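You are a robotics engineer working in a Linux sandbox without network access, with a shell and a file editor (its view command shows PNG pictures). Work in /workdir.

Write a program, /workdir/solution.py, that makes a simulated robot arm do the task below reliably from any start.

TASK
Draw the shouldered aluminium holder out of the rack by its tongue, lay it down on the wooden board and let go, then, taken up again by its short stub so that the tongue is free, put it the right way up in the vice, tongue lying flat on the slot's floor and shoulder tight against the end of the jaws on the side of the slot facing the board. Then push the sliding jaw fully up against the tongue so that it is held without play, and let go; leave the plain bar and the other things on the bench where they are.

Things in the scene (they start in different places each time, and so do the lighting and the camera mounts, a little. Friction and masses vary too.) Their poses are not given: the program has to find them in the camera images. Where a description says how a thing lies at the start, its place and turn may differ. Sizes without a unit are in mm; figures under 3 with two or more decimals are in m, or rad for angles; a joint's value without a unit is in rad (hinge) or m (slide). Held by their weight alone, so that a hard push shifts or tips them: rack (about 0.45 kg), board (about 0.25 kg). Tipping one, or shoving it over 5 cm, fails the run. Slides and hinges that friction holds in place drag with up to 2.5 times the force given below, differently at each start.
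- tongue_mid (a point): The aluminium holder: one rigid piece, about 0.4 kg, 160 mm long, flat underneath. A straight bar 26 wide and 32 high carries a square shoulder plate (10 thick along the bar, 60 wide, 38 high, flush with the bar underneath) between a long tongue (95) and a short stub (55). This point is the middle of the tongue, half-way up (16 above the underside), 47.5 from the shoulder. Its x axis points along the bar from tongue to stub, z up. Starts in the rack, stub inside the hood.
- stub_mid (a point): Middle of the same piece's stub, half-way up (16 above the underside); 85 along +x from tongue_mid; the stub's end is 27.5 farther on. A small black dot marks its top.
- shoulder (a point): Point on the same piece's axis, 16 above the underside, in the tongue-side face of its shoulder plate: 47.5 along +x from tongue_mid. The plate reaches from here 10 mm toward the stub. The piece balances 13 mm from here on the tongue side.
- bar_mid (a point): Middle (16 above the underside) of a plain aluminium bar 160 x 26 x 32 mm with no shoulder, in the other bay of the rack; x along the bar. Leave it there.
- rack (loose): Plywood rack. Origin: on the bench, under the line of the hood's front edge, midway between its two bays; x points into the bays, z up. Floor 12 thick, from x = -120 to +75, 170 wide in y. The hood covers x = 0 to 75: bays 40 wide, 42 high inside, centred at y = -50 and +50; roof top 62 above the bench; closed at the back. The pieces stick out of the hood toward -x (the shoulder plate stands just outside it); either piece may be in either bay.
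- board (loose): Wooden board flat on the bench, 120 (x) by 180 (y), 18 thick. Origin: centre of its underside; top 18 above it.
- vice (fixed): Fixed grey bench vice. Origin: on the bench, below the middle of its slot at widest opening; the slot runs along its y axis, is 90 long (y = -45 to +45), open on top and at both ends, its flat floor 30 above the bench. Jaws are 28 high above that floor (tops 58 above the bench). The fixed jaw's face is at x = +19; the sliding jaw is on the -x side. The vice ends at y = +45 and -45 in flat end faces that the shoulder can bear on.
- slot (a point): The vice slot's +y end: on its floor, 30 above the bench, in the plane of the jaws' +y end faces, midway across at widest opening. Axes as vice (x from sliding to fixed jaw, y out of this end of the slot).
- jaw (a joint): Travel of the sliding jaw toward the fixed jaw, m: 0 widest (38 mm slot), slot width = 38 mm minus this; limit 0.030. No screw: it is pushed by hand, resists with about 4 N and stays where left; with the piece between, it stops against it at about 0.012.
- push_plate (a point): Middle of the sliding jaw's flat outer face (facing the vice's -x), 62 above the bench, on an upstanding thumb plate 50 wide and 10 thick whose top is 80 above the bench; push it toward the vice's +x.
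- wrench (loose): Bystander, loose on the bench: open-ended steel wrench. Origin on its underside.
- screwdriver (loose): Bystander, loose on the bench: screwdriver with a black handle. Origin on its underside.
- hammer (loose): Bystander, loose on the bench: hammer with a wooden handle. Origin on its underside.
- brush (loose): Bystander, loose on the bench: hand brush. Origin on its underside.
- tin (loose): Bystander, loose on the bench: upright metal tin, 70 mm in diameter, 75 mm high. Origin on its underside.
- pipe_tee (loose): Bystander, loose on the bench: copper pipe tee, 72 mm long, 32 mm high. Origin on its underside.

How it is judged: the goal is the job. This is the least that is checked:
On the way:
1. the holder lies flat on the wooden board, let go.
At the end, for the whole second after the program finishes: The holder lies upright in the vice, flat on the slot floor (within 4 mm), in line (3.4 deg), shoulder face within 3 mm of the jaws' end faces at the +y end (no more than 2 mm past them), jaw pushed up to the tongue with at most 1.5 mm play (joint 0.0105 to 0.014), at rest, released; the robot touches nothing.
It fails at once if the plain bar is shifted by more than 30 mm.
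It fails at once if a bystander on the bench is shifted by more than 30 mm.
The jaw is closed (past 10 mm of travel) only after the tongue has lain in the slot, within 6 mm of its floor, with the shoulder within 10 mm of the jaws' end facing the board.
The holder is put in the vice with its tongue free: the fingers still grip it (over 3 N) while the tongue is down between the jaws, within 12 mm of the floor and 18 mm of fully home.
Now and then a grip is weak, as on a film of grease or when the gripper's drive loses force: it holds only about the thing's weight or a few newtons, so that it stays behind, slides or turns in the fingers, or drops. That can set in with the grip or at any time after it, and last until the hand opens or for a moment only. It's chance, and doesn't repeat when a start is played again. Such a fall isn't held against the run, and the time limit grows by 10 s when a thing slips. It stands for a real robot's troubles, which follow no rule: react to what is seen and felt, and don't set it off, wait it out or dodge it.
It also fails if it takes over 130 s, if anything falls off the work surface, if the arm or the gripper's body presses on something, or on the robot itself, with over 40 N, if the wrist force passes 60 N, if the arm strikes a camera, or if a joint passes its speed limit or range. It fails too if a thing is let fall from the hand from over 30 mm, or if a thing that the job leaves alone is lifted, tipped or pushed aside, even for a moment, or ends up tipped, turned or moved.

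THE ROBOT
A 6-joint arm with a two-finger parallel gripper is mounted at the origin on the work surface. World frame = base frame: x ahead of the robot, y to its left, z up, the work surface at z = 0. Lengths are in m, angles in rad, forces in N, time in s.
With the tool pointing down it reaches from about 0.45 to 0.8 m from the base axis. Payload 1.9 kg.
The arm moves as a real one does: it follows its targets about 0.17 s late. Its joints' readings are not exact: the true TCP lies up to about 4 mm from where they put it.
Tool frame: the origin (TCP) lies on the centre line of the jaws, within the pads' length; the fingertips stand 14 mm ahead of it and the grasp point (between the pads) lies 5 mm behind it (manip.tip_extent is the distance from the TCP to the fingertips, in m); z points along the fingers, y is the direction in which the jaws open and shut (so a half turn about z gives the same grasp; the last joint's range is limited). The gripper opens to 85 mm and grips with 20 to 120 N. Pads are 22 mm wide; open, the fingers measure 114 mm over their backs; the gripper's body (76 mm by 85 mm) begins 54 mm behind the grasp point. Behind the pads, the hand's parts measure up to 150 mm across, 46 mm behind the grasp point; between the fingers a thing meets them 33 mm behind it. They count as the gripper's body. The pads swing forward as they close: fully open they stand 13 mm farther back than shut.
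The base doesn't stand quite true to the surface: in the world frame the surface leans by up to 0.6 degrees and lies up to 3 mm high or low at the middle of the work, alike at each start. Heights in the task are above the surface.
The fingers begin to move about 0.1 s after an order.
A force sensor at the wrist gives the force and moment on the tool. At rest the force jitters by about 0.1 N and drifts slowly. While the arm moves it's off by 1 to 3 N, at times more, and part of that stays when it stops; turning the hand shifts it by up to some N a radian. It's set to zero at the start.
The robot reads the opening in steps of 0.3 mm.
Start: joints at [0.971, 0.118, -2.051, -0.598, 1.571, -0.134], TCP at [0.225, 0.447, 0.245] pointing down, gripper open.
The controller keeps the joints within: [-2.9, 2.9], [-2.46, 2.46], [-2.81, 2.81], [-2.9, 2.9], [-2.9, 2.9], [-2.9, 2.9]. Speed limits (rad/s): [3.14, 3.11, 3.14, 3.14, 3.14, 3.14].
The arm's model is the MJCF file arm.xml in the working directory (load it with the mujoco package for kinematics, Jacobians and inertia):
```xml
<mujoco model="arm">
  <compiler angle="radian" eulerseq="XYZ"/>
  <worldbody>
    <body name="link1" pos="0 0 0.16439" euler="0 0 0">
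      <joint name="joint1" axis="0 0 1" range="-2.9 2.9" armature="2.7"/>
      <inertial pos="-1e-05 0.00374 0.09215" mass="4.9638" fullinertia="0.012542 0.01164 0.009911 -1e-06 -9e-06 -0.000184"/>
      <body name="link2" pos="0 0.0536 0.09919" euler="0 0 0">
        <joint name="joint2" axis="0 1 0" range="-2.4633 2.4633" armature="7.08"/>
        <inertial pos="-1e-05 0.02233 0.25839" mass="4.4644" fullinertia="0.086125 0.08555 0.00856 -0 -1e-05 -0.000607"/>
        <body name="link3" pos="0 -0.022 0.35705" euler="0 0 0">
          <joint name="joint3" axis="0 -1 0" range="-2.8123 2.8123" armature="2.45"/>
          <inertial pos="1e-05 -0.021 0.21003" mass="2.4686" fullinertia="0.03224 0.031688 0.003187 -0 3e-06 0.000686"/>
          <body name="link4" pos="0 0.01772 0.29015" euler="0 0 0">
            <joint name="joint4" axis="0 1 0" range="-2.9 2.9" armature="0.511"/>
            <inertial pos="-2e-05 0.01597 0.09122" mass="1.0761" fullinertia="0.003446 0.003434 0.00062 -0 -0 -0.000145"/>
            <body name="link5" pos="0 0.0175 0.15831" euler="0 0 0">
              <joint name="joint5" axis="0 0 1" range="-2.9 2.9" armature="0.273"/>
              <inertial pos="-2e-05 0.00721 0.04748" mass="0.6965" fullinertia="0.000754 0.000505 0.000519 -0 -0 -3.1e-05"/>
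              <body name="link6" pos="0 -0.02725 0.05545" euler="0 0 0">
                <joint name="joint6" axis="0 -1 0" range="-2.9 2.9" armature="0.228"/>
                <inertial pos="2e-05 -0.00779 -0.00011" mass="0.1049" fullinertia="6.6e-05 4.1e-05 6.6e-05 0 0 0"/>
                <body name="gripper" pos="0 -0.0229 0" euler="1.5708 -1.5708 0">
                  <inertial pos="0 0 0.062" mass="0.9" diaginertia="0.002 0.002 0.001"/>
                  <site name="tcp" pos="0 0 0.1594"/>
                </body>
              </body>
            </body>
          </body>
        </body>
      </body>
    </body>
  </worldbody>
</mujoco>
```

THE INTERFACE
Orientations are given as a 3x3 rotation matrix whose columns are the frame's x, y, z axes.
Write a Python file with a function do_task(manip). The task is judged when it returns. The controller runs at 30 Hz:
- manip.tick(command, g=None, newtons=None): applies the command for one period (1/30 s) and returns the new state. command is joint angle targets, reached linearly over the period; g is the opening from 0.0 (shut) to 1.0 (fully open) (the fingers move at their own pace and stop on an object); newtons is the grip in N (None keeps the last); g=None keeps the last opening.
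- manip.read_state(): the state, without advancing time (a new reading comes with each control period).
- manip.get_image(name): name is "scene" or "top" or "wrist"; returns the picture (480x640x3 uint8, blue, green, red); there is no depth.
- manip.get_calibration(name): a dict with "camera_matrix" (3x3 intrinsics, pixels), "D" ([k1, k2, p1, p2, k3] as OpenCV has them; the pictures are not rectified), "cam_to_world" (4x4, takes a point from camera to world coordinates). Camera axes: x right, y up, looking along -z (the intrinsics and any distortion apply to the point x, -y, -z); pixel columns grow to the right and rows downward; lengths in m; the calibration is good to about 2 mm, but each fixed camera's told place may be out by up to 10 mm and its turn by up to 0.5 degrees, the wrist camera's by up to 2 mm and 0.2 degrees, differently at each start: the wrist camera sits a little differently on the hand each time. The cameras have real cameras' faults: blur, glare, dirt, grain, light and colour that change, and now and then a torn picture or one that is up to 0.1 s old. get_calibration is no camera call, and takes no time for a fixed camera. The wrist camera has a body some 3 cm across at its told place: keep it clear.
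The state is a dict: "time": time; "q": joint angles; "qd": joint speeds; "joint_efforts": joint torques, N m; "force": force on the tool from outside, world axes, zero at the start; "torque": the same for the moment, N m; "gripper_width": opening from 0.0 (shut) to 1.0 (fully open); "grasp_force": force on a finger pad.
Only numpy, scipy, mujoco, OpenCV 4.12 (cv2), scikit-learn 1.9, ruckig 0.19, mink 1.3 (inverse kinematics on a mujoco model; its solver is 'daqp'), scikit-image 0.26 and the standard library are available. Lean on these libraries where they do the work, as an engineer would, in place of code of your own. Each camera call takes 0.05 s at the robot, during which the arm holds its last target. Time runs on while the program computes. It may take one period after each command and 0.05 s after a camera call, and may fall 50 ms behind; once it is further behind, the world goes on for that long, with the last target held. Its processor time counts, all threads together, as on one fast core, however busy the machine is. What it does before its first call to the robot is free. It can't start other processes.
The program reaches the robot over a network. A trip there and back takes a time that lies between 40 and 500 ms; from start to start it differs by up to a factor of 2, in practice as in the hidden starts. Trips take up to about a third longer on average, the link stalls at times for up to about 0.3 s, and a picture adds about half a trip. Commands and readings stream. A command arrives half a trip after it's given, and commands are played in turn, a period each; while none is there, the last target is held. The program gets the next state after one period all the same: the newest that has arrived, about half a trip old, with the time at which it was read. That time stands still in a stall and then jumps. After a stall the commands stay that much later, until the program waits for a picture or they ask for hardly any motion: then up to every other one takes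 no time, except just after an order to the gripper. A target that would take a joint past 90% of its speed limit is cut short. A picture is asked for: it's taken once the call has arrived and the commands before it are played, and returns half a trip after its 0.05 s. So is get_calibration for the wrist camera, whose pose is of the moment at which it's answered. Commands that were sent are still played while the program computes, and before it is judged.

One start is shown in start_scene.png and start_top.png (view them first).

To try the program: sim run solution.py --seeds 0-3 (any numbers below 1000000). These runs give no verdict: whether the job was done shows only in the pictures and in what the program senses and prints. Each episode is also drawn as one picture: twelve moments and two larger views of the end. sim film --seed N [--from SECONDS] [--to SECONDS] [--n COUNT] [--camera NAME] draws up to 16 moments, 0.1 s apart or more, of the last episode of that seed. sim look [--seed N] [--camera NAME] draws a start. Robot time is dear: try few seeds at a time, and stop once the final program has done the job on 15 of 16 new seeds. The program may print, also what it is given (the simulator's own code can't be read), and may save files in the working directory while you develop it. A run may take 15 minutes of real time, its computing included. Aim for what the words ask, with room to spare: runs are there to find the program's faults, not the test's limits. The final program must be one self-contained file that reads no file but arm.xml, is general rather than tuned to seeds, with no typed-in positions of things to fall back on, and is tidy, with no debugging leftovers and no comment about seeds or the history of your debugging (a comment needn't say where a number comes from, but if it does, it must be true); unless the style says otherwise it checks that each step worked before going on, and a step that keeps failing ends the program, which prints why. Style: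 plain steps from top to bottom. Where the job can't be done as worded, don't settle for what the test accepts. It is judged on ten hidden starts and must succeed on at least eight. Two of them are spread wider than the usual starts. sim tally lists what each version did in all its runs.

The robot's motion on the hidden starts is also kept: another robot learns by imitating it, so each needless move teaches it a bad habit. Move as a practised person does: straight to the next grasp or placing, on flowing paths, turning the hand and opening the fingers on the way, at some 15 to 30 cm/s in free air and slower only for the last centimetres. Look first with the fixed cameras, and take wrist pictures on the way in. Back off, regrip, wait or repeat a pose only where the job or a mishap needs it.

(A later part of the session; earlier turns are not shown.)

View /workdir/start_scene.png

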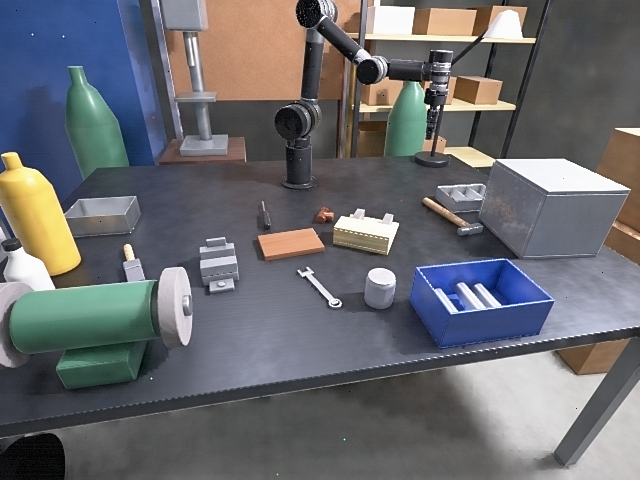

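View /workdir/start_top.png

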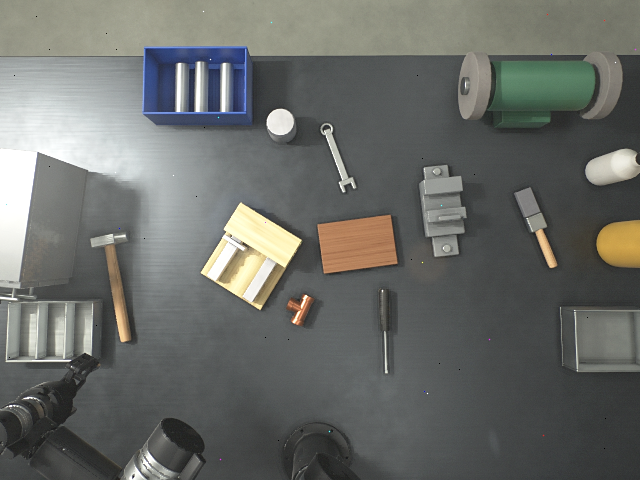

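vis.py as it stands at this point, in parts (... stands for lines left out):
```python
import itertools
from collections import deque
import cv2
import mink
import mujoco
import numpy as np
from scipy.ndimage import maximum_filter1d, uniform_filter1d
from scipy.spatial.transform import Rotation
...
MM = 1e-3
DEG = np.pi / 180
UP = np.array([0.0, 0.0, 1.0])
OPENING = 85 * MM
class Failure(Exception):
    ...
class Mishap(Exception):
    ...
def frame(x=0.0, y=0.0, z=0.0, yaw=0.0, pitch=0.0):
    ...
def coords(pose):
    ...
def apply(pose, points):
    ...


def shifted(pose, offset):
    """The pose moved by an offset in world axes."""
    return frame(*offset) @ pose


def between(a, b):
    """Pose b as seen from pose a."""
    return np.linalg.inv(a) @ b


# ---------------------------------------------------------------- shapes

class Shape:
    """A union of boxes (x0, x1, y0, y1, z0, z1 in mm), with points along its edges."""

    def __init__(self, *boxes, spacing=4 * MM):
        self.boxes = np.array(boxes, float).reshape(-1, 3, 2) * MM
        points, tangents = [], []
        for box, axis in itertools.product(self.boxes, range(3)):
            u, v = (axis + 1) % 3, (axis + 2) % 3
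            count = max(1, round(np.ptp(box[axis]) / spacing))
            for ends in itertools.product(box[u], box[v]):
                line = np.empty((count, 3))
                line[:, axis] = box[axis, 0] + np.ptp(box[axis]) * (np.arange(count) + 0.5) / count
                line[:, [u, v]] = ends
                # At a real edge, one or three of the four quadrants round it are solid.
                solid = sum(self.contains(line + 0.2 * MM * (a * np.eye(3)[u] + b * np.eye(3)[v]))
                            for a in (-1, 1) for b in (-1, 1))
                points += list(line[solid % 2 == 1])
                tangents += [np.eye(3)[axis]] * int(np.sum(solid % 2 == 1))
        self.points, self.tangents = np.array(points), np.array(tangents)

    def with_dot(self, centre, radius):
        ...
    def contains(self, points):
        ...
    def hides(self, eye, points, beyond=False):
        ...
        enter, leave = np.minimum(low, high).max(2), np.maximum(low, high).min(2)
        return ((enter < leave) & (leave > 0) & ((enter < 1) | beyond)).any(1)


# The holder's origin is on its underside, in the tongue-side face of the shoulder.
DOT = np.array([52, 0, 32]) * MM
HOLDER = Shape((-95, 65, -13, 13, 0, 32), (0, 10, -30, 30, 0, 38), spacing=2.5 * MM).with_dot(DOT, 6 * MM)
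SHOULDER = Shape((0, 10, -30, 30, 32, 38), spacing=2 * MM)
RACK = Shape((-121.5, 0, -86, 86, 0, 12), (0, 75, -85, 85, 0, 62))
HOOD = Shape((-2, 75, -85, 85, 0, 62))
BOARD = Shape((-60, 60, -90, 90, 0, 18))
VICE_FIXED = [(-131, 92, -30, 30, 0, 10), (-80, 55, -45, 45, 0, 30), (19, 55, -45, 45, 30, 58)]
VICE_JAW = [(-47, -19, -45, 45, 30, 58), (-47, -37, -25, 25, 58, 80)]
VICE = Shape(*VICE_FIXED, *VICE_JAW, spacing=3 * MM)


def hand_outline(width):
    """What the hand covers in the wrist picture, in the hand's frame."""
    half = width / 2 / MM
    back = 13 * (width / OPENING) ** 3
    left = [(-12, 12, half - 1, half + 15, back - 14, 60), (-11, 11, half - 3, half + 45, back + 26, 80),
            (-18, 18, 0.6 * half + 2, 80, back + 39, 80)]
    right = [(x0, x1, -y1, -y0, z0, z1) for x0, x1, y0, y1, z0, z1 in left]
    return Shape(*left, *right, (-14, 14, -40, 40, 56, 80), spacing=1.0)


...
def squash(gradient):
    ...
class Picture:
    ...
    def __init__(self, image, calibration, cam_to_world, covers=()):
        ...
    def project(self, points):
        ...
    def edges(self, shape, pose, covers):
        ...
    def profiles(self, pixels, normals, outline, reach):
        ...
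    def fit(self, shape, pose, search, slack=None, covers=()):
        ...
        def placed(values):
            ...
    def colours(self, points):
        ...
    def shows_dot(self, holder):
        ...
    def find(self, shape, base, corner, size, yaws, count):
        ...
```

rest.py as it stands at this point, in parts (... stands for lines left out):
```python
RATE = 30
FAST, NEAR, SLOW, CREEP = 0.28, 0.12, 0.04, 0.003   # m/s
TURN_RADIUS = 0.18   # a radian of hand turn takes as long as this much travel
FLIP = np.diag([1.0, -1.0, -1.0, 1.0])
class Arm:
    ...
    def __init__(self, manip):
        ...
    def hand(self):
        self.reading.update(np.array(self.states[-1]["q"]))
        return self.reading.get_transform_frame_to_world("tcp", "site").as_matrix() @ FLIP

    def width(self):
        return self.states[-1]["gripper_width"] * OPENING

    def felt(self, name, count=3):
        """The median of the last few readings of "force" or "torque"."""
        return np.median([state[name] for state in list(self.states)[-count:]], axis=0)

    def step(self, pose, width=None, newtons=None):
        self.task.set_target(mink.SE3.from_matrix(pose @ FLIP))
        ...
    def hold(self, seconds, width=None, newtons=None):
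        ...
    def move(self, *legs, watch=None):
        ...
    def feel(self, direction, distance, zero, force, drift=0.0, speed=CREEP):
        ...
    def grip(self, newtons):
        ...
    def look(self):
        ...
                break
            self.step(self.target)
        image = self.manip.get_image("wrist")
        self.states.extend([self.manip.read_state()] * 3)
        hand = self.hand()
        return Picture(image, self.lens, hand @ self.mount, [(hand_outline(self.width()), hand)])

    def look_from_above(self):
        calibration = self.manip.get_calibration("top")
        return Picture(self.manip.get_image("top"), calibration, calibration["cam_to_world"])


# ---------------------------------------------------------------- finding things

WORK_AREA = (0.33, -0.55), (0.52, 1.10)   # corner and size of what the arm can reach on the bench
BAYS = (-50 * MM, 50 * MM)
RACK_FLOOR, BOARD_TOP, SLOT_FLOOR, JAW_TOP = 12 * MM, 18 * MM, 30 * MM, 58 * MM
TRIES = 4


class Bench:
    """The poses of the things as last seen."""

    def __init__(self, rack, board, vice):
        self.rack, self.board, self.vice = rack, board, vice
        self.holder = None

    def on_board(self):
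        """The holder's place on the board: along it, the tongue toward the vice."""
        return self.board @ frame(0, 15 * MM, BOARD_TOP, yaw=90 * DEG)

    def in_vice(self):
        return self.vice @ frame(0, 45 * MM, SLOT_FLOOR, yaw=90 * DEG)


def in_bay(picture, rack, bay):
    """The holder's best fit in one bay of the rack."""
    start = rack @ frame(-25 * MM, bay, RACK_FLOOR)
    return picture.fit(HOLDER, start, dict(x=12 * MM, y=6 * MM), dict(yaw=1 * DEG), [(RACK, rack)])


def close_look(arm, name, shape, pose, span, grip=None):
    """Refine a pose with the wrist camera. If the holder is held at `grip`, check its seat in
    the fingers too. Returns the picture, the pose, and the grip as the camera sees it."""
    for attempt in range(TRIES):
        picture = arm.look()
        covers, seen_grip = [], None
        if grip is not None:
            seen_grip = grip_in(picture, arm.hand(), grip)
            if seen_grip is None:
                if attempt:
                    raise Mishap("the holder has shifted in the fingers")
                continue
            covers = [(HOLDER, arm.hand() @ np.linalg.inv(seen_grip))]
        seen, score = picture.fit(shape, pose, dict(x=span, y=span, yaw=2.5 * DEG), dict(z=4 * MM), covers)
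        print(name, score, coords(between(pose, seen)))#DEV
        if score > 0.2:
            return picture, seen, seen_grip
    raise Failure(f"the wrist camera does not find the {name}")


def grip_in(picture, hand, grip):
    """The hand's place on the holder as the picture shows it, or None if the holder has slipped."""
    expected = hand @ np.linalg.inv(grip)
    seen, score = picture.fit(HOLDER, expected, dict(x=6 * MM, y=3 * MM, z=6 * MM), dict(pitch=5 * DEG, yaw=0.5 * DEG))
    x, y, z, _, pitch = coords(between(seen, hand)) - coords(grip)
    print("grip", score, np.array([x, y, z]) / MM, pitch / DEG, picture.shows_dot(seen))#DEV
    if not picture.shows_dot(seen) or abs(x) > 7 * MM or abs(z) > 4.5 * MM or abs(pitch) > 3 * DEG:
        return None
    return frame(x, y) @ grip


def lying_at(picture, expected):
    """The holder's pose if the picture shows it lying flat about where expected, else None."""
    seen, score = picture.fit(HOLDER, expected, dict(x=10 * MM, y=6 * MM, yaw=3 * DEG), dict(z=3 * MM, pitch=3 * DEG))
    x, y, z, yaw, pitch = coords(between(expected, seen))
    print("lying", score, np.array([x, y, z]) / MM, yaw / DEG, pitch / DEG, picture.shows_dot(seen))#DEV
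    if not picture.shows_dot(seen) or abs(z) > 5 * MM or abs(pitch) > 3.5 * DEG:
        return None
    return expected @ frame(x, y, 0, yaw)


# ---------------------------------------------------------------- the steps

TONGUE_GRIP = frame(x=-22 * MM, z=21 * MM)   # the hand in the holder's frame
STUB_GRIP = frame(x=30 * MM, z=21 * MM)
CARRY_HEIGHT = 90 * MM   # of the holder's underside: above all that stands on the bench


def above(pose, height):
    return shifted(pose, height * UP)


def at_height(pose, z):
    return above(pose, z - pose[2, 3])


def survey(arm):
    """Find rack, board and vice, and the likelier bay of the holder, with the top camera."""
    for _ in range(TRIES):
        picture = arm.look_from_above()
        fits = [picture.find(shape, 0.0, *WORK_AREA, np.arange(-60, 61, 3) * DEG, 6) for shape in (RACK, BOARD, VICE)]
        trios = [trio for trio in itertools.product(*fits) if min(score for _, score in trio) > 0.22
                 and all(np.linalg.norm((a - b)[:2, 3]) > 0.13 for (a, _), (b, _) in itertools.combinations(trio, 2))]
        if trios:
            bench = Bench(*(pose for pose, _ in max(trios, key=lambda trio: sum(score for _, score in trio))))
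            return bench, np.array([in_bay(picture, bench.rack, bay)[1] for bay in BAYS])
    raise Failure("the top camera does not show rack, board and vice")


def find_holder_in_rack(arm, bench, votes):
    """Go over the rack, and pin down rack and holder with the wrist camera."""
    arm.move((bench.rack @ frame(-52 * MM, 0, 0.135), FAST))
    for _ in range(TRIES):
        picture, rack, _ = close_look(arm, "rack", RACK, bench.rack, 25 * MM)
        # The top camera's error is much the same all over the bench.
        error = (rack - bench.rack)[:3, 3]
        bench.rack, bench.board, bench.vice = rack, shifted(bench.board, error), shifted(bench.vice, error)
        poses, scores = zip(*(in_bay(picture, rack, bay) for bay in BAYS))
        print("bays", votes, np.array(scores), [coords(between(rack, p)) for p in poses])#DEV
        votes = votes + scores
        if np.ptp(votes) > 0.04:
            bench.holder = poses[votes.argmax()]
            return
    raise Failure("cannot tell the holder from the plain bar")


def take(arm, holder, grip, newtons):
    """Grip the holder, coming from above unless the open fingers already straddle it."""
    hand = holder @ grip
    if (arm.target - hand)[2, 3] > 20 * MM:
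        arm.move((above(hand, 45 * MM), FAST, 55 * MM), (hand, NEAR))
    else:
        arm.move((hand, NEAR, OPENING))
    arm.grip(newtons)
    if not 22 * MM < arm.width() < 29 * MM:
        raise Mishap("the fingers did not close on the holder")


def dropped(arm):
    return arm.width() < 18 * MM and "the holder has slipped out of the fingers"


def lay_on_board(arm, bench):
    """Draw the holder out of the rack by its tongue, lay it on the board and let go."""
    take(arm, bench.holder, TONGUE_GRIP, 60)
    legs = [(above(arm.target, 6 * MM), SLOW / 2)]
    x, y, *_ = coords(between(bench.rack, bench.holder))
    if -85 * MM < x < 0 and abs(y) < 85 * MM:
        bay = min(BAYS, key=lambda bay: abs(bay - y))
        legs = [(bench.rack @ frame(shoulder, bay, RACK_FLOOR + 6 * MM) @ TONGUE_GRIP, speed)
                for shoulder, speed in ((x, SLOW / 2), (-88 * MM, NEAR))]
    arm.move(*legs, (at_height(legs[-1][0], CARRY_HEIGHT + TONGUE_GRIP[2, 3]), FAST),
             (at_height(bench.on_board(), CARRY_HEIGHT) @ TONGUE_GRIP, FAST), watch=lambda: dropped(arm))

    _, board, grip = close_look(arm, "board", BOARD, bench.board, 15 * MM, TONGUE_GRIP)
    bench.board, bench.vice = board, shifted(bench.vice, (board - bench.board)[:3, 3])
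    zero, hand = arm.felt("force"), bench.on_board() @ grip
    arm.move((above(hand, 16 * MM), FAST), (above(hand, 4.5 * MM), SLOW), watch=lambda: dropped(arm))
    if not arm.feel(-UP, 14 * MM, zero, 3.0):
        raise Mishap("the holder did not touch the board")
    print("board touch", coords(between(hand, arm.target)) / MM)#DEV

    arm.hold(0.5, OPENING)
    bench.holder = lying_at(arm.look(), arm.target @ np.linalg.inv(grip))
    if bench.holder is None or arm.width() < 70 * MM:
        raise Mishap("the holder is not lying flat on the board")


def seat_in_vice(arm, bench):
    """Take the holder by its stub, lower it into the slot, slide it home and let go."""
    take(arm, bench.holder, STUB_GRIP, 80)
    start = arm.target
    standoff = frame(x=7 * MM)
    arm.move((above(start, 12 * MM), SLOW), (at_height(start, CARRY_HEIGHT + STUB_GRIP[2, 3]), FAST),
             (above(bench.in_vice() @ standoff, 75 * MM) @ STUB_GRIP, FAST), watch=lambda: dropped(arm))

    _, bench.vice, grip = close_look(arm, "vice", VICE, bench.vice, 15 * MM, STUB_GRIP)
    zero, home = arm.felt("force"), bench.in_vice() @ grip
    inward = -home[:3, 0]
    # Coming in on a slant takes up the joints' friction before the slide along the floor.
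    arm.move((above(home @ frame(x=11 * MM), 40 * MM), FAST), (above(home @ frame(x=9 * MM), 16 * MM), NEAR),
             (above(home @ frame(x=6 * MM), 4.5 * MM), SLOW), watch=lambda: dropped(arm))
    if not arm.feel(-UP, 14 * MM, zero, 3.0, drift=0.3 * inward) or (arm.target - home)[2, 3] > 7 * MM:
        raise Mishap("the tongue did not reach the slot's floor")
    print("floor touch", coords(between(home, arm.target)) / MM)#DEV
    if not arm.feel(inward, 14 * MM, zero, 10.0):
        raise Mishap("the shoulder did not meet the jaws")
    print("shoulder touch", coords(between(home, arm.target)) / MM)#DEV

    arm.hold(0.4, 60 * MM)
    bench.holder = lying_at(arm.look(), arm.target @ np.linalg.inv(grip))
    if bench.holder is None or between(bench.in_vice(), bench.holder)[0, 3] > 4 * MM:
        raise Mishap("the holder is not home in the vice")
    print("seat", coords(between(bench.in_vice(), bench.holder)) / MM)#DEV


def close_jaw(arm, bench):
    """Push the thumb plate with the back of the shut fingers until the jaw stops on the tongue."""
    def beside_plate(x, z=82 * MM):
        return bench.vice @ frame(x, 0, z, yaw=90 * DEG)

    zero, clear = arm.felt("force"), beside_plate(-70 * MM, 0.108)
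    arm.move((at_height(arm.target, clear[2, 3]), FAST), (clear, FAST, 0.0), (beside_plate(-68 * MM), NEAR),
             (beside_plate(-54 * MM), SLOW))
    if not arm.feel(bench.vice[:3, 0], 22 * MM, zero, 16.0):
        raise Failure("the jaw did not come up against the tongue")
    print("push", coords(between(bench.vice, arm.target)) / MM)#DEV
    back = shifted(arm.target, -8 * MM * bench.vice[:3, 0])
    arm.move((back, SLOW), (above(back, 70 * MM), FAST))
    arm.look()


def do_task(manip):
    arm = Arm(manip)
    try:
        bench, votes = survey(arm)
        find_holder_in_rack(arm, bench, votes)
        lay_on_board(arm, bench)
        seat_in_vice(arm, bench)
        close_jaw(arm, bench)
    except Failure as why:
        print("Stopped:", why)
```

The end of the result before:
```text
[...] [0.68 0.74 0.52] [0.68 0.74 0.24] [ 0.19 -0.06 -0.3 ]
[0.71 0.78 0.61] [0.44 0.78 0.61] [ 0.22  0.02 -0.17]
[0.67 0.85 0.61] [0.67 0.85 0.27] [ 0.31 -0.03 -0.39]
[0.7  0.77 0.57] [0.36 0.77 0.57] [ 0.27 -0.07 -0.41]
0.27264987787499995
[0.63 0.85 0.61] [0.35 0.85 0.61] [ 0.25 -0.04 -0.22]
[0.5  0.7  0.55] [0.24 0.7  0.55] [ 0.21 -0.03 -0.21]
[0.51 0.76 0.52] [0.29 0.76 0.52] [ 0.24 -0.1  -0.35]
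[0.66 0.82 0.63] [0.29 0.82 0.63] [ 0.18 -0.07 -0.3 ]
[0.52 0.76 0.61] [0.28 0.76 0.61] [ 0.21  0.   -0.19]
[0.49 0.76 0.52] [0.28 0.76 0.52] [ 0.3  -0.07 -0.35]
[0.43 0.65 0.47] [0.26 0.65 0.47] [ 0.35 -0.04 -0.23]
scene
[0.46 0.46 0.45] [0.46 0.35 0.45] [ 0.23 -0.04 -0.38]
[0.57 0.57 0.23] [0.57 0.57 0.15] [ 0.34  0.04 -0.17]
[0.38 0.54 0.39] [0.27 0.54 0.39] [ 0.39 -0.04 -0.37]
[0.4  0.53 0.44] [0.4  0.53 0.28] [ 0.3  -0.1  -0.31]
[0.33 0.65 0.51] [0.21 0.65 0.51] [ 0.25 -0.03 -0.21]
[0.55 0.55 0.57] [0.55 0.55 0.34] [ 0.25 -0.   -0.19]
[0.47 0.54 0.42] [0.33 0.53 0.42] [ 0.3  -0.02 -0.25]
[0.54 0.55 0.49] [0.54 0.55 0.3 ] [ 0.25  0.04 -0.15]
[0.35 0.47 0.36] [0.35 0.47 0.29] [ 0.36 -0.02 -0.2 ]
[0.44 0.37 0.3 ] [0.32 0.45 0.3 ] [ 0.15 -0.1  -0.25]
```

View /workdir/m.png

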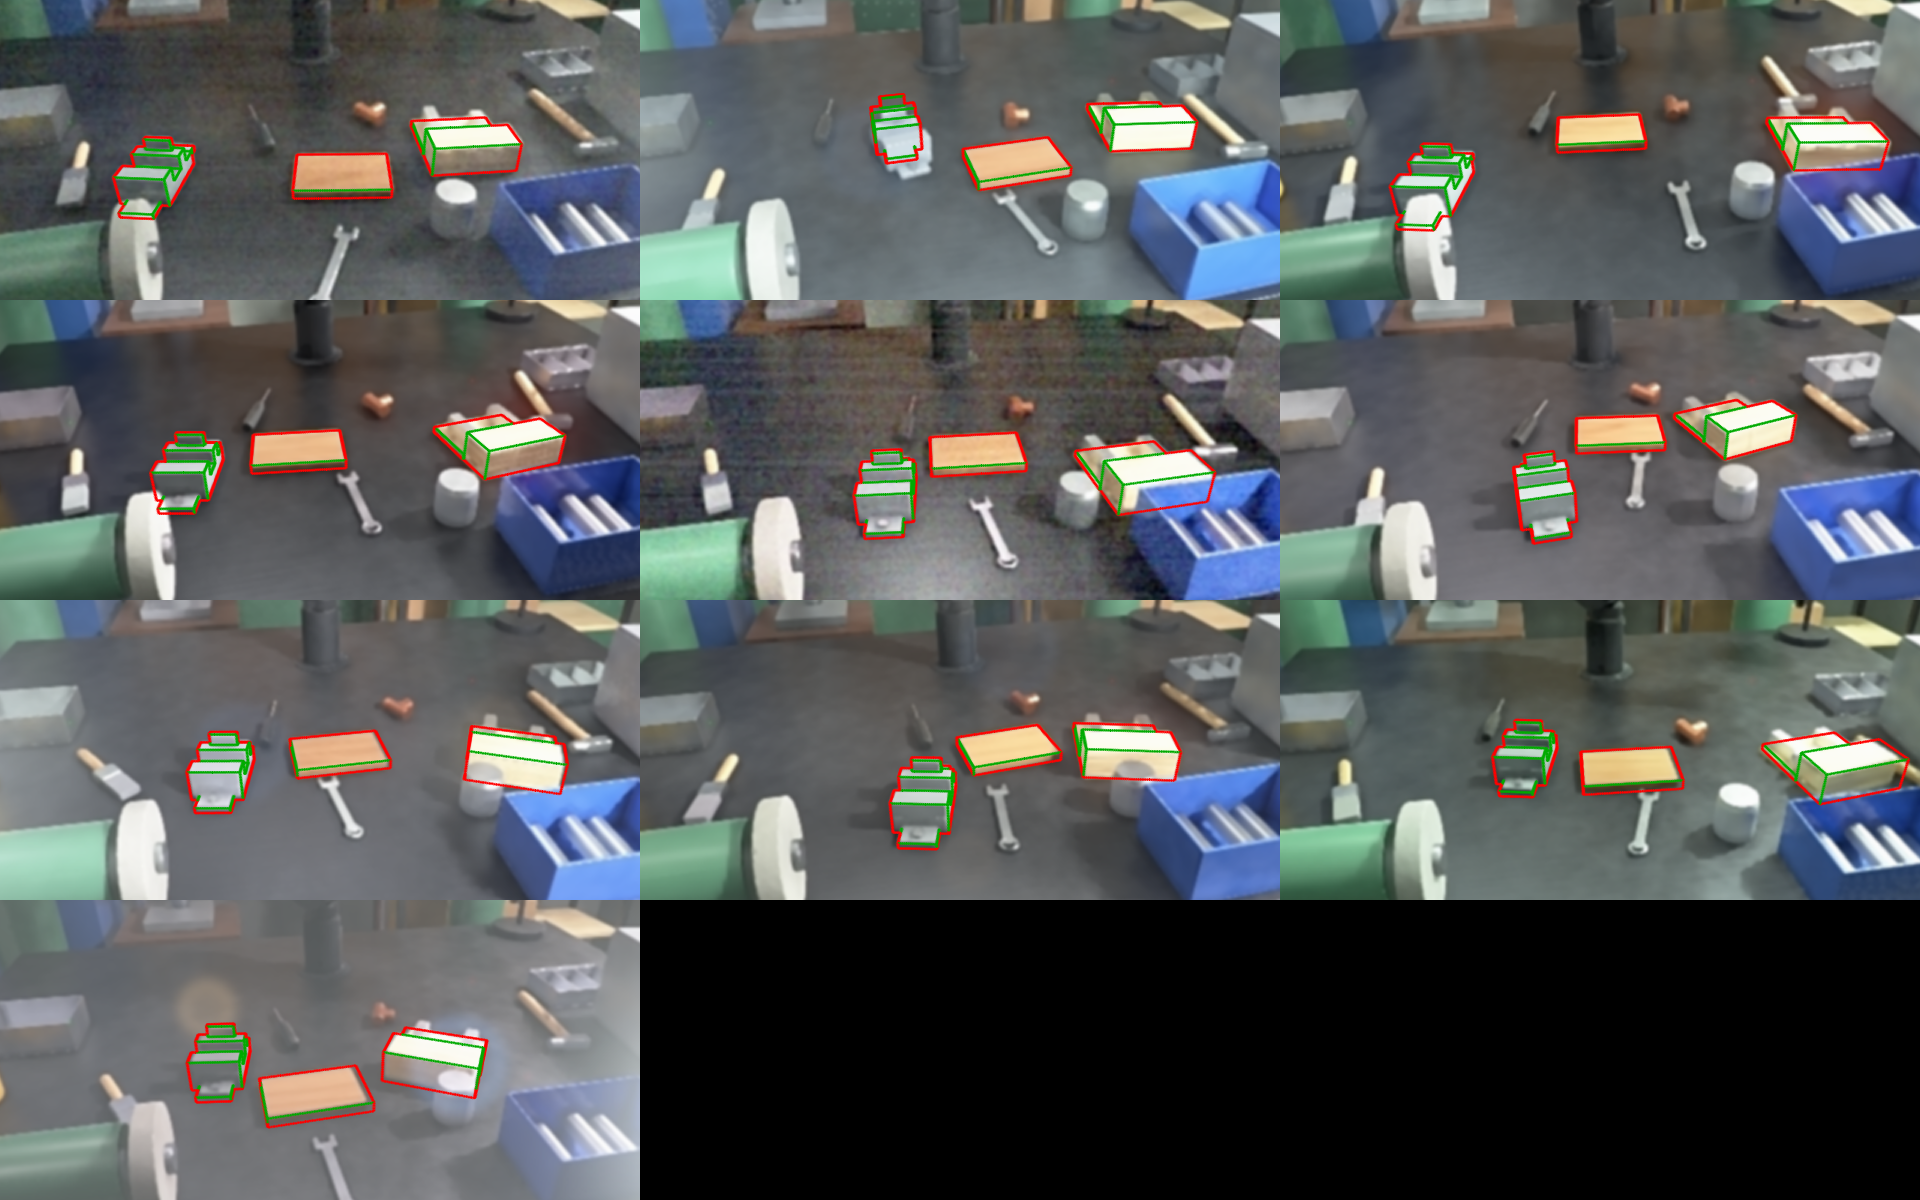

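```bash
cd /workdir; python - <<'E'
s=open('vis.py').read()
s=s.replace("SHOULDER = Shape((0, 10, -30, 30, 32, 38), spacing=2 * MM)","SHOULDER = Shape((0, 10, -30, 30, 37, 38), spacing=2 * MM, axes=[1])   # its edges across the wood's grain")
s=s.replace("def __init__(self, *boxes, spacing=4 * MM):","def __init__(self, *boxes, spacing=4 * MM, axes=(0, 1, 2)):").replace("itertools.product(self.boxes, range(3))","itertools.product(self.boxes, axes)")
s=s.replace("(-14, 14, -40, 40, 56, 80), spacing=1.0)","(-14, 14, -40, 40, 56, 80), axes=[])").replace("HOOD = Shape((-2, 75, -85, 85, 0, 62))","HOOD = Shape((-2, 75, -85, 85, 0, 62), axes=[])")
open('vis.py','w').write(s)
s=open('rest.py').read()
s=s.replace('''    def look_from_above(self):
        calibration = self.manip.get_calibration("top")
        return Picture(self.manip.get_image("top"), calibration, calibration["cam_to_world"])
''','''    def look_with(self, fixed_camera):
        calibration = self.manip.get_calibration(fixed_camera)
        return Picture(self.manip.get_image(fixed_camera), calibration, calibration["cam_to_world"])
''')
s=s[:s.index("# ---------------------------------------------------------------- finding things")]+'''# ---------------------------------------------------------------- finding things

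WORK_AREA = (0.33, -0.55), (0.52, 1.10)   # corner and size of the part of the bench in reach
BAYS = (-50 * MM, 50 * MM)
RACK_FLOOR, BOARD_TOP, SLOT_FLOOR, JAW_TOP = 12 * MM, 18 * MM, 30 * MM, 58 * MM
TRIES = 4


class Bench:
    """The poses of the things as last seen."""

    def __init__(self, rack, board, vice):
        self.rack, self.board, self.vice = rack, board, vice
        self.holder = self.bay = None

    def board_place(self):
        """The holder's place on the board: along it, the tongue toward the vice."""
        return self.board @ frame(0, 15 * MM, BOARD_TOP, yaw=90 * DEG)

    def vice_place(self):
        return self.vice @ frame(0, 45 * MM, SLOT_FLOOR, yaw=90 * DEG)

    def under_hood(self, holder, bay):
        x, y, z = between(self.rack, holder)[:3, 3]
        return -85 * MM < x < 0 and abs(y - bay) < 25 * MM and z < 30 * MM

    def on_board(self, holder):
        ends = apply(between(self.board, holder), np.array([[-80, 0, 0], [50, 0, 0]]) * MM)
        return (np.abs(ends - BOARD_TOP * UP) < np.array([50, 85, 6]) * MM).all()


def close_look(arm, name, shape, pose, span, grip=None):
    """Refine a thing's pose with the wrist camera. If the holder is held at `grip`, measure
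    how it sits in the fingers too. Returns the picture, the pose and the measured grip."""
    fits = []
    for attempt in range(1, TRIES):
        picture, covers, seen_grip = arm.look(), [], None
        if grip is not None:
            seen_grip = grip_in(picture, arm.hand(), grip)
            if seen_grip is None and attempt == 1:
                continue
            if seen_grip is None:
                raise Mishap("the holder has shifted in the fingers")
            covers = [(HOLDER, arm.hand() @ np.linalg.inv(seen_grip))]
        search = dict(x=span, y=span, yaw=2.5 * DEG) if attempt == 1 else dict(x=35 * MM, y=35 * MM, yaw=5 * DEG)
        seen, score = picture.fit(shape, pose, search, dict(z=5 * MM), covers)
        print(name, round(score, 2), coords(between(pose, seen))[:4] / MM, "z", round(seen[2, 3] / MM, 1))#DEV
        fits.append((score, picture, seen, seen_grip))
        if score > 0.42:
            break
    score, *best = max(fits, key=lambda fit: fit[0])
    if score < 0.25:
        raise Failure(f"the wrist camera does not find the {name}")
    return best


def grip_in(picture, hand, grip):
    """The hand's place on the holder as the picture shows it, or None if the holder has turned
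    or slid too far. Placing by this measurement cancels the camera's mounting error."""
    seen, score = picture.fit(HOLDER, hand @ np.linalg.inv(grip), dict(x=8 * MM, y=3 * MM, z=10 * MM),
                              dict(pitch=5 * DEG, yaw=0.5 * DEG))
    x, y, z, _, pitch = coords(between(seen, hand)) - coords(grip)
    print("grip", round(score, 2), np.array([x, y, z]) / MM, round(pitch / DEG, 2), picture.shows_dot(seen))#DEV
    if not picture.shows_dot(seen) or score < 0.2 or max(abs(x), abs(z)) > 10 * MM or abs(pitch) > 3 * DEG:
        return None
    return frame(x, y, z) @ grip


def lying_at(arm, expected):
    """The holder's pose if it is seen lying flat about where expected, else None."""
    for _ in range(2):
        picture = arm.look()
        seen, score = picture.fit(HOLDER, expected, dict(x=10 * MM, y=6 * MM, yaw=3 * DEG), dict(z=5 * MM, pitch=4 * DEG))
        x, y, z, yaw, pitch = coords(between(expected, seen))
        print("lying", round(score, 2), np.array([x, y, z]) / MM, round(yaw / DEG, 2), round(pitch / DEG, 2), picture.shows_dot(seen))#DEV
        if picture.shows_dot(seen) and score > 0.2 and abs(z) < 5 * MM and abs(pitch) < 3.5 * DEG:
            return expected @ frame(x, y, 0, yaw)
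    return None


def search_for_holder(arm, bench, near):
    """Look for a lost holder from above the pose where it was last known to be."""
    def upright(picture, pose):
        return not bench.under_hood(pose, -bench.bay) and (picture.shows_dot(pose) or bench.under_hood(pose, bench.bay))

    def refined(picture, pose):
        seen, score = picture.fit(HOLDER, pose, dict(x=5 * MM, y=5 * MM, z=10 * MM, pitch=10 * DEG), dict(yaw=2 * DEG),
                                  [(HOOD, bench.rack)])
        return seen, score * upright(picture, seen)

    x, y, _, yaw, _ = coords(near)
    for height in (0.17, 0.28):
        arm.move((at_height(arm.target, max(arm.target[2, 3], 0.13)), FAST),
                 (frame(x, y, height, yaw) @ frame(x=-45 * MM), FAST, OPENING))
        picture = arm.look()
        guesses = [guess for base in (0.0, BOARD_TOP, SLOT_FLOOR + 10 * MM)
                   for guess, _ in picture.find(HOLDER, base, (x - 0.25, y - 0.25), (0.5, 0.5), np.arange(-180, 180, 3) * DEG, 4)]
        holder, score = max((refined(picture, guess) for guess in guesses), key=lambda fit: fit[1])
        print("search", round(score, 2), coords(holder))#DEV
        if score > 0.22:
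            arm.move((frame(*coords(holder)[:4]) @ frame(-35 * MM, 0, 0.115), FAST))
            holder, score = refined(arm.look(), holder)
            print("search closer", round(score, 2), coords(holder))#DEV
            if score > 0.22:
                return holder
    raise Failure("the holder is not to be seen lying the right way up")


# ---------------------------------------------------------------- the steps

TONGUE_GRIP = frame(x=-22 * MM, z=20 * MM)   # the hand in the holder's frame
STUB_GRIP = frame(x=30 * MM, z=20 * MM)
CARRY_HEIGHT = 0.11   # of the hand: the holder then clears all that stands on the bench


def survey(arm):
    """Find rack, board and vice with the top camera, or with the scene camera if it sees better."""
    views = []
    for camera in ("top", "scene", "top", "scene"):
        picture = arm.look_with(camera)
        fits = [picture.find(shape, 0.0, *WORK_AREA, np.arange(-60, 61, 3) * DEG, 6) for shape in (RACK, BOARD, VICE)]
        apart = [trio for trio in itertools.product(*fits)
                 if all(np.linalg.norm((a - b)[:2, 3]) > 0.13 for (a, _), (b, _) in itertools.combinations(trio, 2))]
        if apart:
            poses, scores = zip(*max(apart, key=lambda trio: sum(score for _, score in trio)))
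            print(camera, np.array(scores))#DEV
            views.append((min(scores), poses))
            if min(scores) > 0.36:
                break
    score, poses = max(views, key=lambda view: view[0], default=(0.0, None))
    if score < 0.22:
        raise Failure("the fixed cameras do not show rack, board and vice")
    return Bench(*poses)


def find_holder_in_rack(arm, bench):
    """Go over the rack and see which piece has the shoulder."""
    arm.move((bench.rack @ frame(-50 * MM, 0, 0.14), FAST))
    for _ in range(TRIES):
        picture, rack, _ = close_look(arm, "rack", RACK, bench.rack, 25 * MM)
        # A fixed camera's error is much the same all over the bench.
        error = (rack - bench.rack)[:3, 3]
        bench.rack, bench.board, bench.vice = rack, shifted(bench.board, error), shifted(bench.vice, error)
        hood = [(HOOD, rack)]
        poses, scores = zip(*(picture.fit(SHOULDER, rack @ frame(-26 * MM, bay, RACK_FLOOR), dict(x=13 * MM),
                                          dict(yaw=1 * DEG), hood) for bay in BAYS))
        best = int(np.argmax(scores))
        holder, score = picture.fit(HOLDER, poses[best], dict(x=3 * MM, y=5 * MM, yaw=2 * DEG), covers=hood)
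        print("bays", np.array(scores), round(score, 2), coords(between(rack, holder))[:4] / MM)#DEV
        if np.ptp(scores) > 0.1 and score > 0.18:
            bench.holder, bench.bay = holder, BAYS[best]
            return
    raise Failure("cannot tell the holder from the plain bar")


def take(arm, hand, newtons):
    """Grip the holder, coming from above unless the open fingers already straddle it.
    Returns the wrist's torque from before the grip."""
    if (arm.target - hand)[2, 3] > 20 * MM:
        arm.move((above(hand, 45 * MM), FAST, 55 * MM), (hand, NEAR))
    else:
        arm.move((hand, NEAR, OPENING))
    unloaded = arm.felt("torque", 8)
    arm.grip(newtons)
    if not arm.holding():
        raise Mishap("the fingers did not close on the holder")
    return unloaded


def lay_on_board(arm, bench):
    """Draw the holder out of the rack by its tongue, lay it on the board and let go."""
    def slipped():
        return not arm.holding() and "the holder has slipped out of the fingers"

    take(arm, bench.holder @ TONGUE_GRIP, 80)
    legs = [(above(arm.target, 6 * MM), SLOW)]
    if bench.under_hood(bench.holder, bench.bay):
        legs = [(bench.rack @ frame(x, bench.bay, RACK_FLOOR + 6 * MM) @ TONGUE_GRIP, speed)
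                for x, speed in ((between(bench.rack, bench.holder)[0, 3], SLOW / 2), (-88 * MM, NEAR))]
    arm.move(*legs, (at_height(legs[-1][0], CARRY_HEIGHT), FAST),
             (at_height(bench.board_place() @ TONGUE_GRIP, CARRY_HEIGHT), FAST), watch=slipped)

    _, board, grip = close_look(arm, "board", BOARD, bench.board, 15 * MM, TONGUE_GRIP)
    bench.board, bench.vice = board, shifted(bench.vice, (board - bench.board)[:3, 3])
    zero, hand = arm.felt("force"), bench.board_place() @ grip
    arm.move((above(hand, 14 * MM), FAST), (above(hand, 4 * MM), SLOW), watch=slipped)
    if not arm.feel(-UP, 12 * MM, zero, 3.0):
        raise Mishap("the holder did not touch the board")
    print("board touch", coords(between(hand, arm.target))[:3] / MM)#DEV

    arm.hold(0.5, OPENING)
    bench.holder = lying_at(arm, arm.target @ np.linalg.inv(grip))
    if bench.holder is None or not bench.on_board(bench.holder):
        raise Mishap("the holder is not lying flat on the board")


def seat_in_vice(arm, bench):
    """Take the holder by its stub, lower it into the slot, slide it home and let go."""
    def slipped():
        return not arm.holding() and "the holder has slipped out of the fingers"

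    def tongue_stays_down():
        lifting = 7 * MM < (arm.hand() - start)[2, 3] < 14 * MM
        if lifting: print("   lift", round((arm.felt("torque", 4) - unloaded) @ start[:3, 1], 2), end="")#DEV
        return lifting and (arm.felt("torque", 4) - unloaded) @ start[:3, 1] > 9 and "the tongue stays down"

    unloaded = take(arm, bench.holder @ STUB_GRIP, 100)
    start = arm.target
    arm.move((above(start, 14 * MM), SLOW), (at_height(start, CARRY_HEIGHT), FAST),
             (bench.vice_place() @ frame(10 * MM, 0, 75 * MM) @ STUB_GRIP, FAST),
             watch=lambda: slipped() or tongue_stays_down())

    _, bench.vice, grip = close_look(arm, "vice", VICE, bench.vice, 15 * MM, STUB_GRIP)
    zero, home = arm.felt("force"), bench.vice_place() @ grip
    inward = -home[:3, 0]
    # Coming in on a slant takes up the joints' friction before the slide along the floor.
    arm.move((home @ frame(9 * MM, 0, 40 * MM), FAST), (home @ frame(7.5 * MM, 0, 15 * MM), NEAR),
             (home @ frame(5.5 * MM, 0, 4 * MM), SLOW), watch=slipped)
    if not arm.feel(-UP, 12 * MM, zero, 3.0, drift=0.3 * inward) or (arm.target - home)[2, 3] > 6 * MM:
        raise Mishap("the tongue did not reach the slot's floor")
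    print("floor touch", coords(between(home, arm.target))[:3] / MM)#DEV
    if not arm.feel(inward, 16 * MM, zero, 10.0):
        raise Mishap("the shoulder did not meet the jaws")
    print("shoulder touch", coords(between(home, arm.target))[:3] / MM)#DEV

    arm.hold(0.4, 60 * MM)
    bench.holder = lying_at(arm, arm.target @ np.linalg.inv(grip))
    if bench.holder is None or between(bench.vice_place(), bench.holder)[0, 3] > 4 * MM:
        raise Mishap("the holder is not home in the vice")
    print("seat", coords(between(bench.vice_place(), bench.holder))[:4] / MM)#DEV


def close_jaw(arm, bench):
    """Push the thumb plate with the back of the shut fingers until the jaw stops on the tongue."""
    def beside_plate(x, z=82 * MM):
        return bench.vice @ frame(x, 0, z, yaw=90 * DEG)

    zero, clear = arm.felt("force"), beside_plate(-70 * MM, 0.108)
    arm.move((at_height(arm.target, clear[2, 3]), FAST), (clear, FAST, 0.0), (beside_plate(-68 * MM), NEAR),
             (beside_plate(-54 * MM), SLOW))
    if not arm.feel(bench.vice[:3, 0], 22 * MM, zero, 16.0):
        raise Failure("the jaw did not come up against the tongue")
    print("push", coords(between(bench.vice, arm.target))[:3] / MM)#DEV
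    back = shifted(arm.target, -8 * MM * bench.vice[:3, 0])
    arm.move((back, SLOW), (above(back, 70 * MM), FAST))
    arm.look()


def recover(arm, bench, grip):
    """After a mishap: put the holder down on the board if it is still in the fingers, and find it."""
    arm.hold(0.5)
    if arm.holding():
        # With the lightest grip a crooked holder turns flat in the fingers as it meets the board.
        hand = bench.board_place() @ grip
        legs = [(at_height(hand, min(arm.target[2, 3], hand[2, 3] + 30 * MM)), SLOW)]
        if np.linalg.norm((arm.target - hand)[:2, 3]) > 80 * MM:
            legs = [(at_height(arm.target, 0.16), NEAR), (at_height(hand @ frame(x=-70 * MM), 0.16), FAST),
                    (above(hand @ frame(x=-25 * MM), 85 * MM), NEAR), (above(hand, 30 * MM), SLOW)]
        arm.move(*legs[:-1], (legs[-2][0] if legs[:-1] else arm.target, SLOW))
        zero = arm.felt("force")
        arm.hold(0.1, 0.0, 20)
        arm.move(legs[-1])
        arm.feel(-UP, 36 * MM, zero, 12.0, speed=1.5 * CREEP)
    near = arm.hand() @ np.linalg.inv(grip)
    arm.hold(0.5, OPENING)
    bench.holder = search_for_holder(arm, bench, near)


def with_retries(step, arm, bench, grip, done=lambda: False):
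    for attempt in range(1, TRIES + 1):
        try:
            return step(arm, bench)
        except Mishap as mishap:
            if attempt == TRIES:
                raise Failure(f"{mishap}, after {TRIES} tries")
            print(f"Trying again: {mishap}")
        recover(arm, bench, grip)
        if done():
            return None


def do_task(manip):
    arm = Arm(manip)
    try:
        bench = survey(arm)
        find_holder_in_rack(arm, bench)
        with_retries(lay_on_board, arm, bench, TONGUE_GRIP, done=lambda: bench.on_board(bench.holder))
        with_retries(seat_in_vice, arm, bench, STUB_GRIP)
        close_jaw(arm, bench)
    except Failure as why:
        print("Stopped:", why)
'''
s=s.replace('''    def felt(self''','''    def holding(self):
        """Whether the fingers stand as far apart as the holder's bar is wide."""
        return 19 * MM < self.width() < 30 * MM

    def felt(self''')
open('rest.py','w').write(s)
s=open('vis.py').read()
s=s.replace('''def between(''','''def above(pose, height):
    return shifted(pose, height * UP)


def at_height(pose, z):
    return above(pose, z - pose[2, 3])


def between(''')
open('vis.py','w').write(s)
E
sed -i 's/spacing=1\.)/axes=[])/' show.py; sed -i 's/precision=4/precision=2/' rec.py
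cat vis.py rest.py rec.py > dev.py; sim run dev.py --seeds 1-4 | grep -v -e drawn -e printed
```

```text
seed 1: ran (80.53 s, 2.92 s of it while the program computed)
  peaks (forces smoothed over 0.04 s; joint_speed as a share of its limit): {'wrist_N': 37.66, 'joint_speed': 0.55}
    top [0.72 0.78 0.57]
    rack 0.61 [ 6.45 -8.4  -1.89  9.12] z -1.9
    bays [0.05 0.4 ] 0.25 [-28.02  52.81  12.    -0.76]
    grip 0.47 [-8.21 -1.51  0.68] -2.53 True
    board 0.68 [-0.45 -3.19  0.43  8.32] z -1.5
    board touch [ 0.  -0.   0.6]
    lying 0.47 [-0.81 -1.16 -0.75] -0.91 1.97 True
       lift -0.21   lift -0.2   lift -0.21   lift -0.21grip 0.47 [ 1.93 -1.24  3.17] -3.67 True
    grip 0.47 [ 1.95 -1.24  3.16] -3.76 True
    Trying again: the holder has shifted in the fingers
    search 0.61 [0.57 0.06 0.02 1.61 0.  ]
    search closer 0.58 [0.57 0.06 0.01 1.61 0.03]
       lift -0.18   lift -0.18grip 0.42 [ 4.12 -1.06 -2.02] -1.04 True
    vice 0.38 [ 0.15 -3.42  1.99  4.07] z 0.5
    grip 0.4 [ 4.37 -1.05 -1.21] 0.99 True
    vice 0.37 [ 0.04 -2.99  1.86  9.  ] z 0.4
    grip 0.4 [ 4.44 -1.05 -1.27] 0.74 True
    vice 0.37 [ 0.43 -3.17  2.24  7.56] z 0.8
    Trying again: the tongue did not reach the slot's floor
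    search 0.61 [0.57 0.05 0.01 1.59 0.04]
    search closer 0.58 [0.56 0.05 0.01 1.59 0.04]
       lift -0.18   lift -0.17   lift -0.17grip 0.45 [ 4.11 -1.35 -1.53] -1.23 True
    vice 0.38 [ 0.16 -0.21  0.3   0.56] z 0.8
    grip 0.45 [ 4.07 -1.35 -1.56] -1.21 True
    vice 0.38 [ 0.16  0.15 -0.02  1.99] z 0.5
    grip 0.46 [ 4.16 -1.35 -1.54] -1.37 True
    vice 0.38 [ 0.16  0.21 -0.06  3.23] z 0.5
    floor touch [ 4.3  -0.    1.81]
    shoulder touch [-1.05 -0.    1.81]
    lying 0.43 [ 1.2  -0.23 -1.03] -0.25 0.97 True
    seat [ 0.15 -0.23  1.81 -4.36]
    push [-46.51   0.    82.  ]
    REC 22322_22197
seed 2: ran (7.67 s, 0.72 s of it while the program computed)
  peaks (forces smoothed over 0.04 s; joint_speed as a share of its limit): {'wrist_N': 0.96, 'joint_speed': 0.21}
    top [0.62 0.82 0.59]
    rack 0.67 [-13.81  -3.47  -3.41   8.  ] z -3.4
    bays [0.12 0.04] 0.25 [-17.25 -49.29  12.     7.12]
    rack 0.68 [-0.22  0.43  0.33  0.65] z -3.1
    bays [0.08 0.03] 0.24 [-17.14 -49.23  12.     8.88]
    rack 0.68 [-0.    0.01  0.01 -0.06] z -3.1
    bays [0.08 0.03] 0.24 [-17.14 -49.21  12.     9.11]
    rack 0.68 [-0.01 -0.02 -0.02  0.03] z -3.1
    bays [0.08 0.03] 0.24 [-17.12 -49.19  12.     9.39]
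    Stopped: cannot tell the holder from the plain bar
    REC 22261_22198
seed 3: ran (47.03 s, 1.39 s of it while the program computed)
  peaks (forces smoothed over 0.04 s; joint_speed as a share of its limit): {'wrist_N': 42.31, 'joint_speed': 0.44}
    top [0.71 0.82 0.6 ]
    rack 0.66 [-2.19  8.96 -1.82  4.21] z -1.8
    bays [0.12 0.54] 0.48 [-19.9   51.92  12.    -2.34]
    grip 0.37 [-0.12  0.14 -0.55] -3.04 True
    grip 0.37 [-0.13  0.14 -0.57] -3.05 True
    Trying again: the holder has shifted in the fingers
    search 0.63 [ 0.51 -0.12  0.01  1.44  0.11]
    search closer 0.5 [ 0.51 -0.11  0.02  1.45  0.03]
       lift -0.23   lift -0.23grip 0.45 [3.91 0.27 3.86] 1.73 True
    vice 0.62 [1.44 0.77 1.76 9.44] z -0.1
    floor touch [ 2.83  0.   -2.94]
    shoulder touch [-0.41  0.   -2.94]
    lying 0.44 [ 1.67 -0.11  3.95] 0.37 1.0 True
    seat [ 1.26 -0.11 -2.94  6.4 ]
    push [-47.52   0.    82.  ]
    REC 22291_22200
seed 4: ran (69.15 s, 2.14 s of it while the program computed)
  peaks (forces smoothed over 0.04 s; joint_speed as a share of its limit): {'wrist_N': 44.55, 'joint_speed': 0.56}
    top [0.67 0.71 0.6 ]
    rack 0.71 [ 2.23  3.89 -3.67 17.89] z -3.7
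    bays [0.12 0.52] 0.5 [-18.12  52.21  12.   -13.55]
    grip 0.43 [ 0.68 -0.31  1.78] -3.05 True
    grip 0.43 [ 0.6 -0.3  1.6] -3.06 True
    Trying again: the holder has shifted in the fingers
    search 0.64 [ 0.67 -0.    0.01  1.55  0.02]
    search closer 0.58 [ 0.67 -0.    0.01  1.55  0.02]
       lift -0.15   lift -0.15grip 0.47 [3.88 0.19 4.31] 3.27 True
    grip 0.48 [3.85 0.18 4.29] 3.3 True
    Trying again: the holder has shifted in the fingers
    search 0.64 [ 0.67 -0.    0.01  1.56  0.02]
    search closer 0.58 [ 0.66 -0.    0.01  1.56  0.03]
       lift -0.18   lift -0.17   lift -0.17grip 0.49 [3.5  0.   3.94] 1.82 True
    vice 0.62 [ 4.36 -4.44  1.06 20.01] z -2.6
    floor touch [ 2.74  0.   -2.97]
    shoulder touch [ 0.19  0.   -2.97]
    lying 0.42 [-0.17 -0.32  3.72] -0.16 1.57 True
    seat [ 0.02 -0.32 -2.97 -2.86]
    push [-47.7   0.   82. ]
    REC 22309_22199
4 run
```

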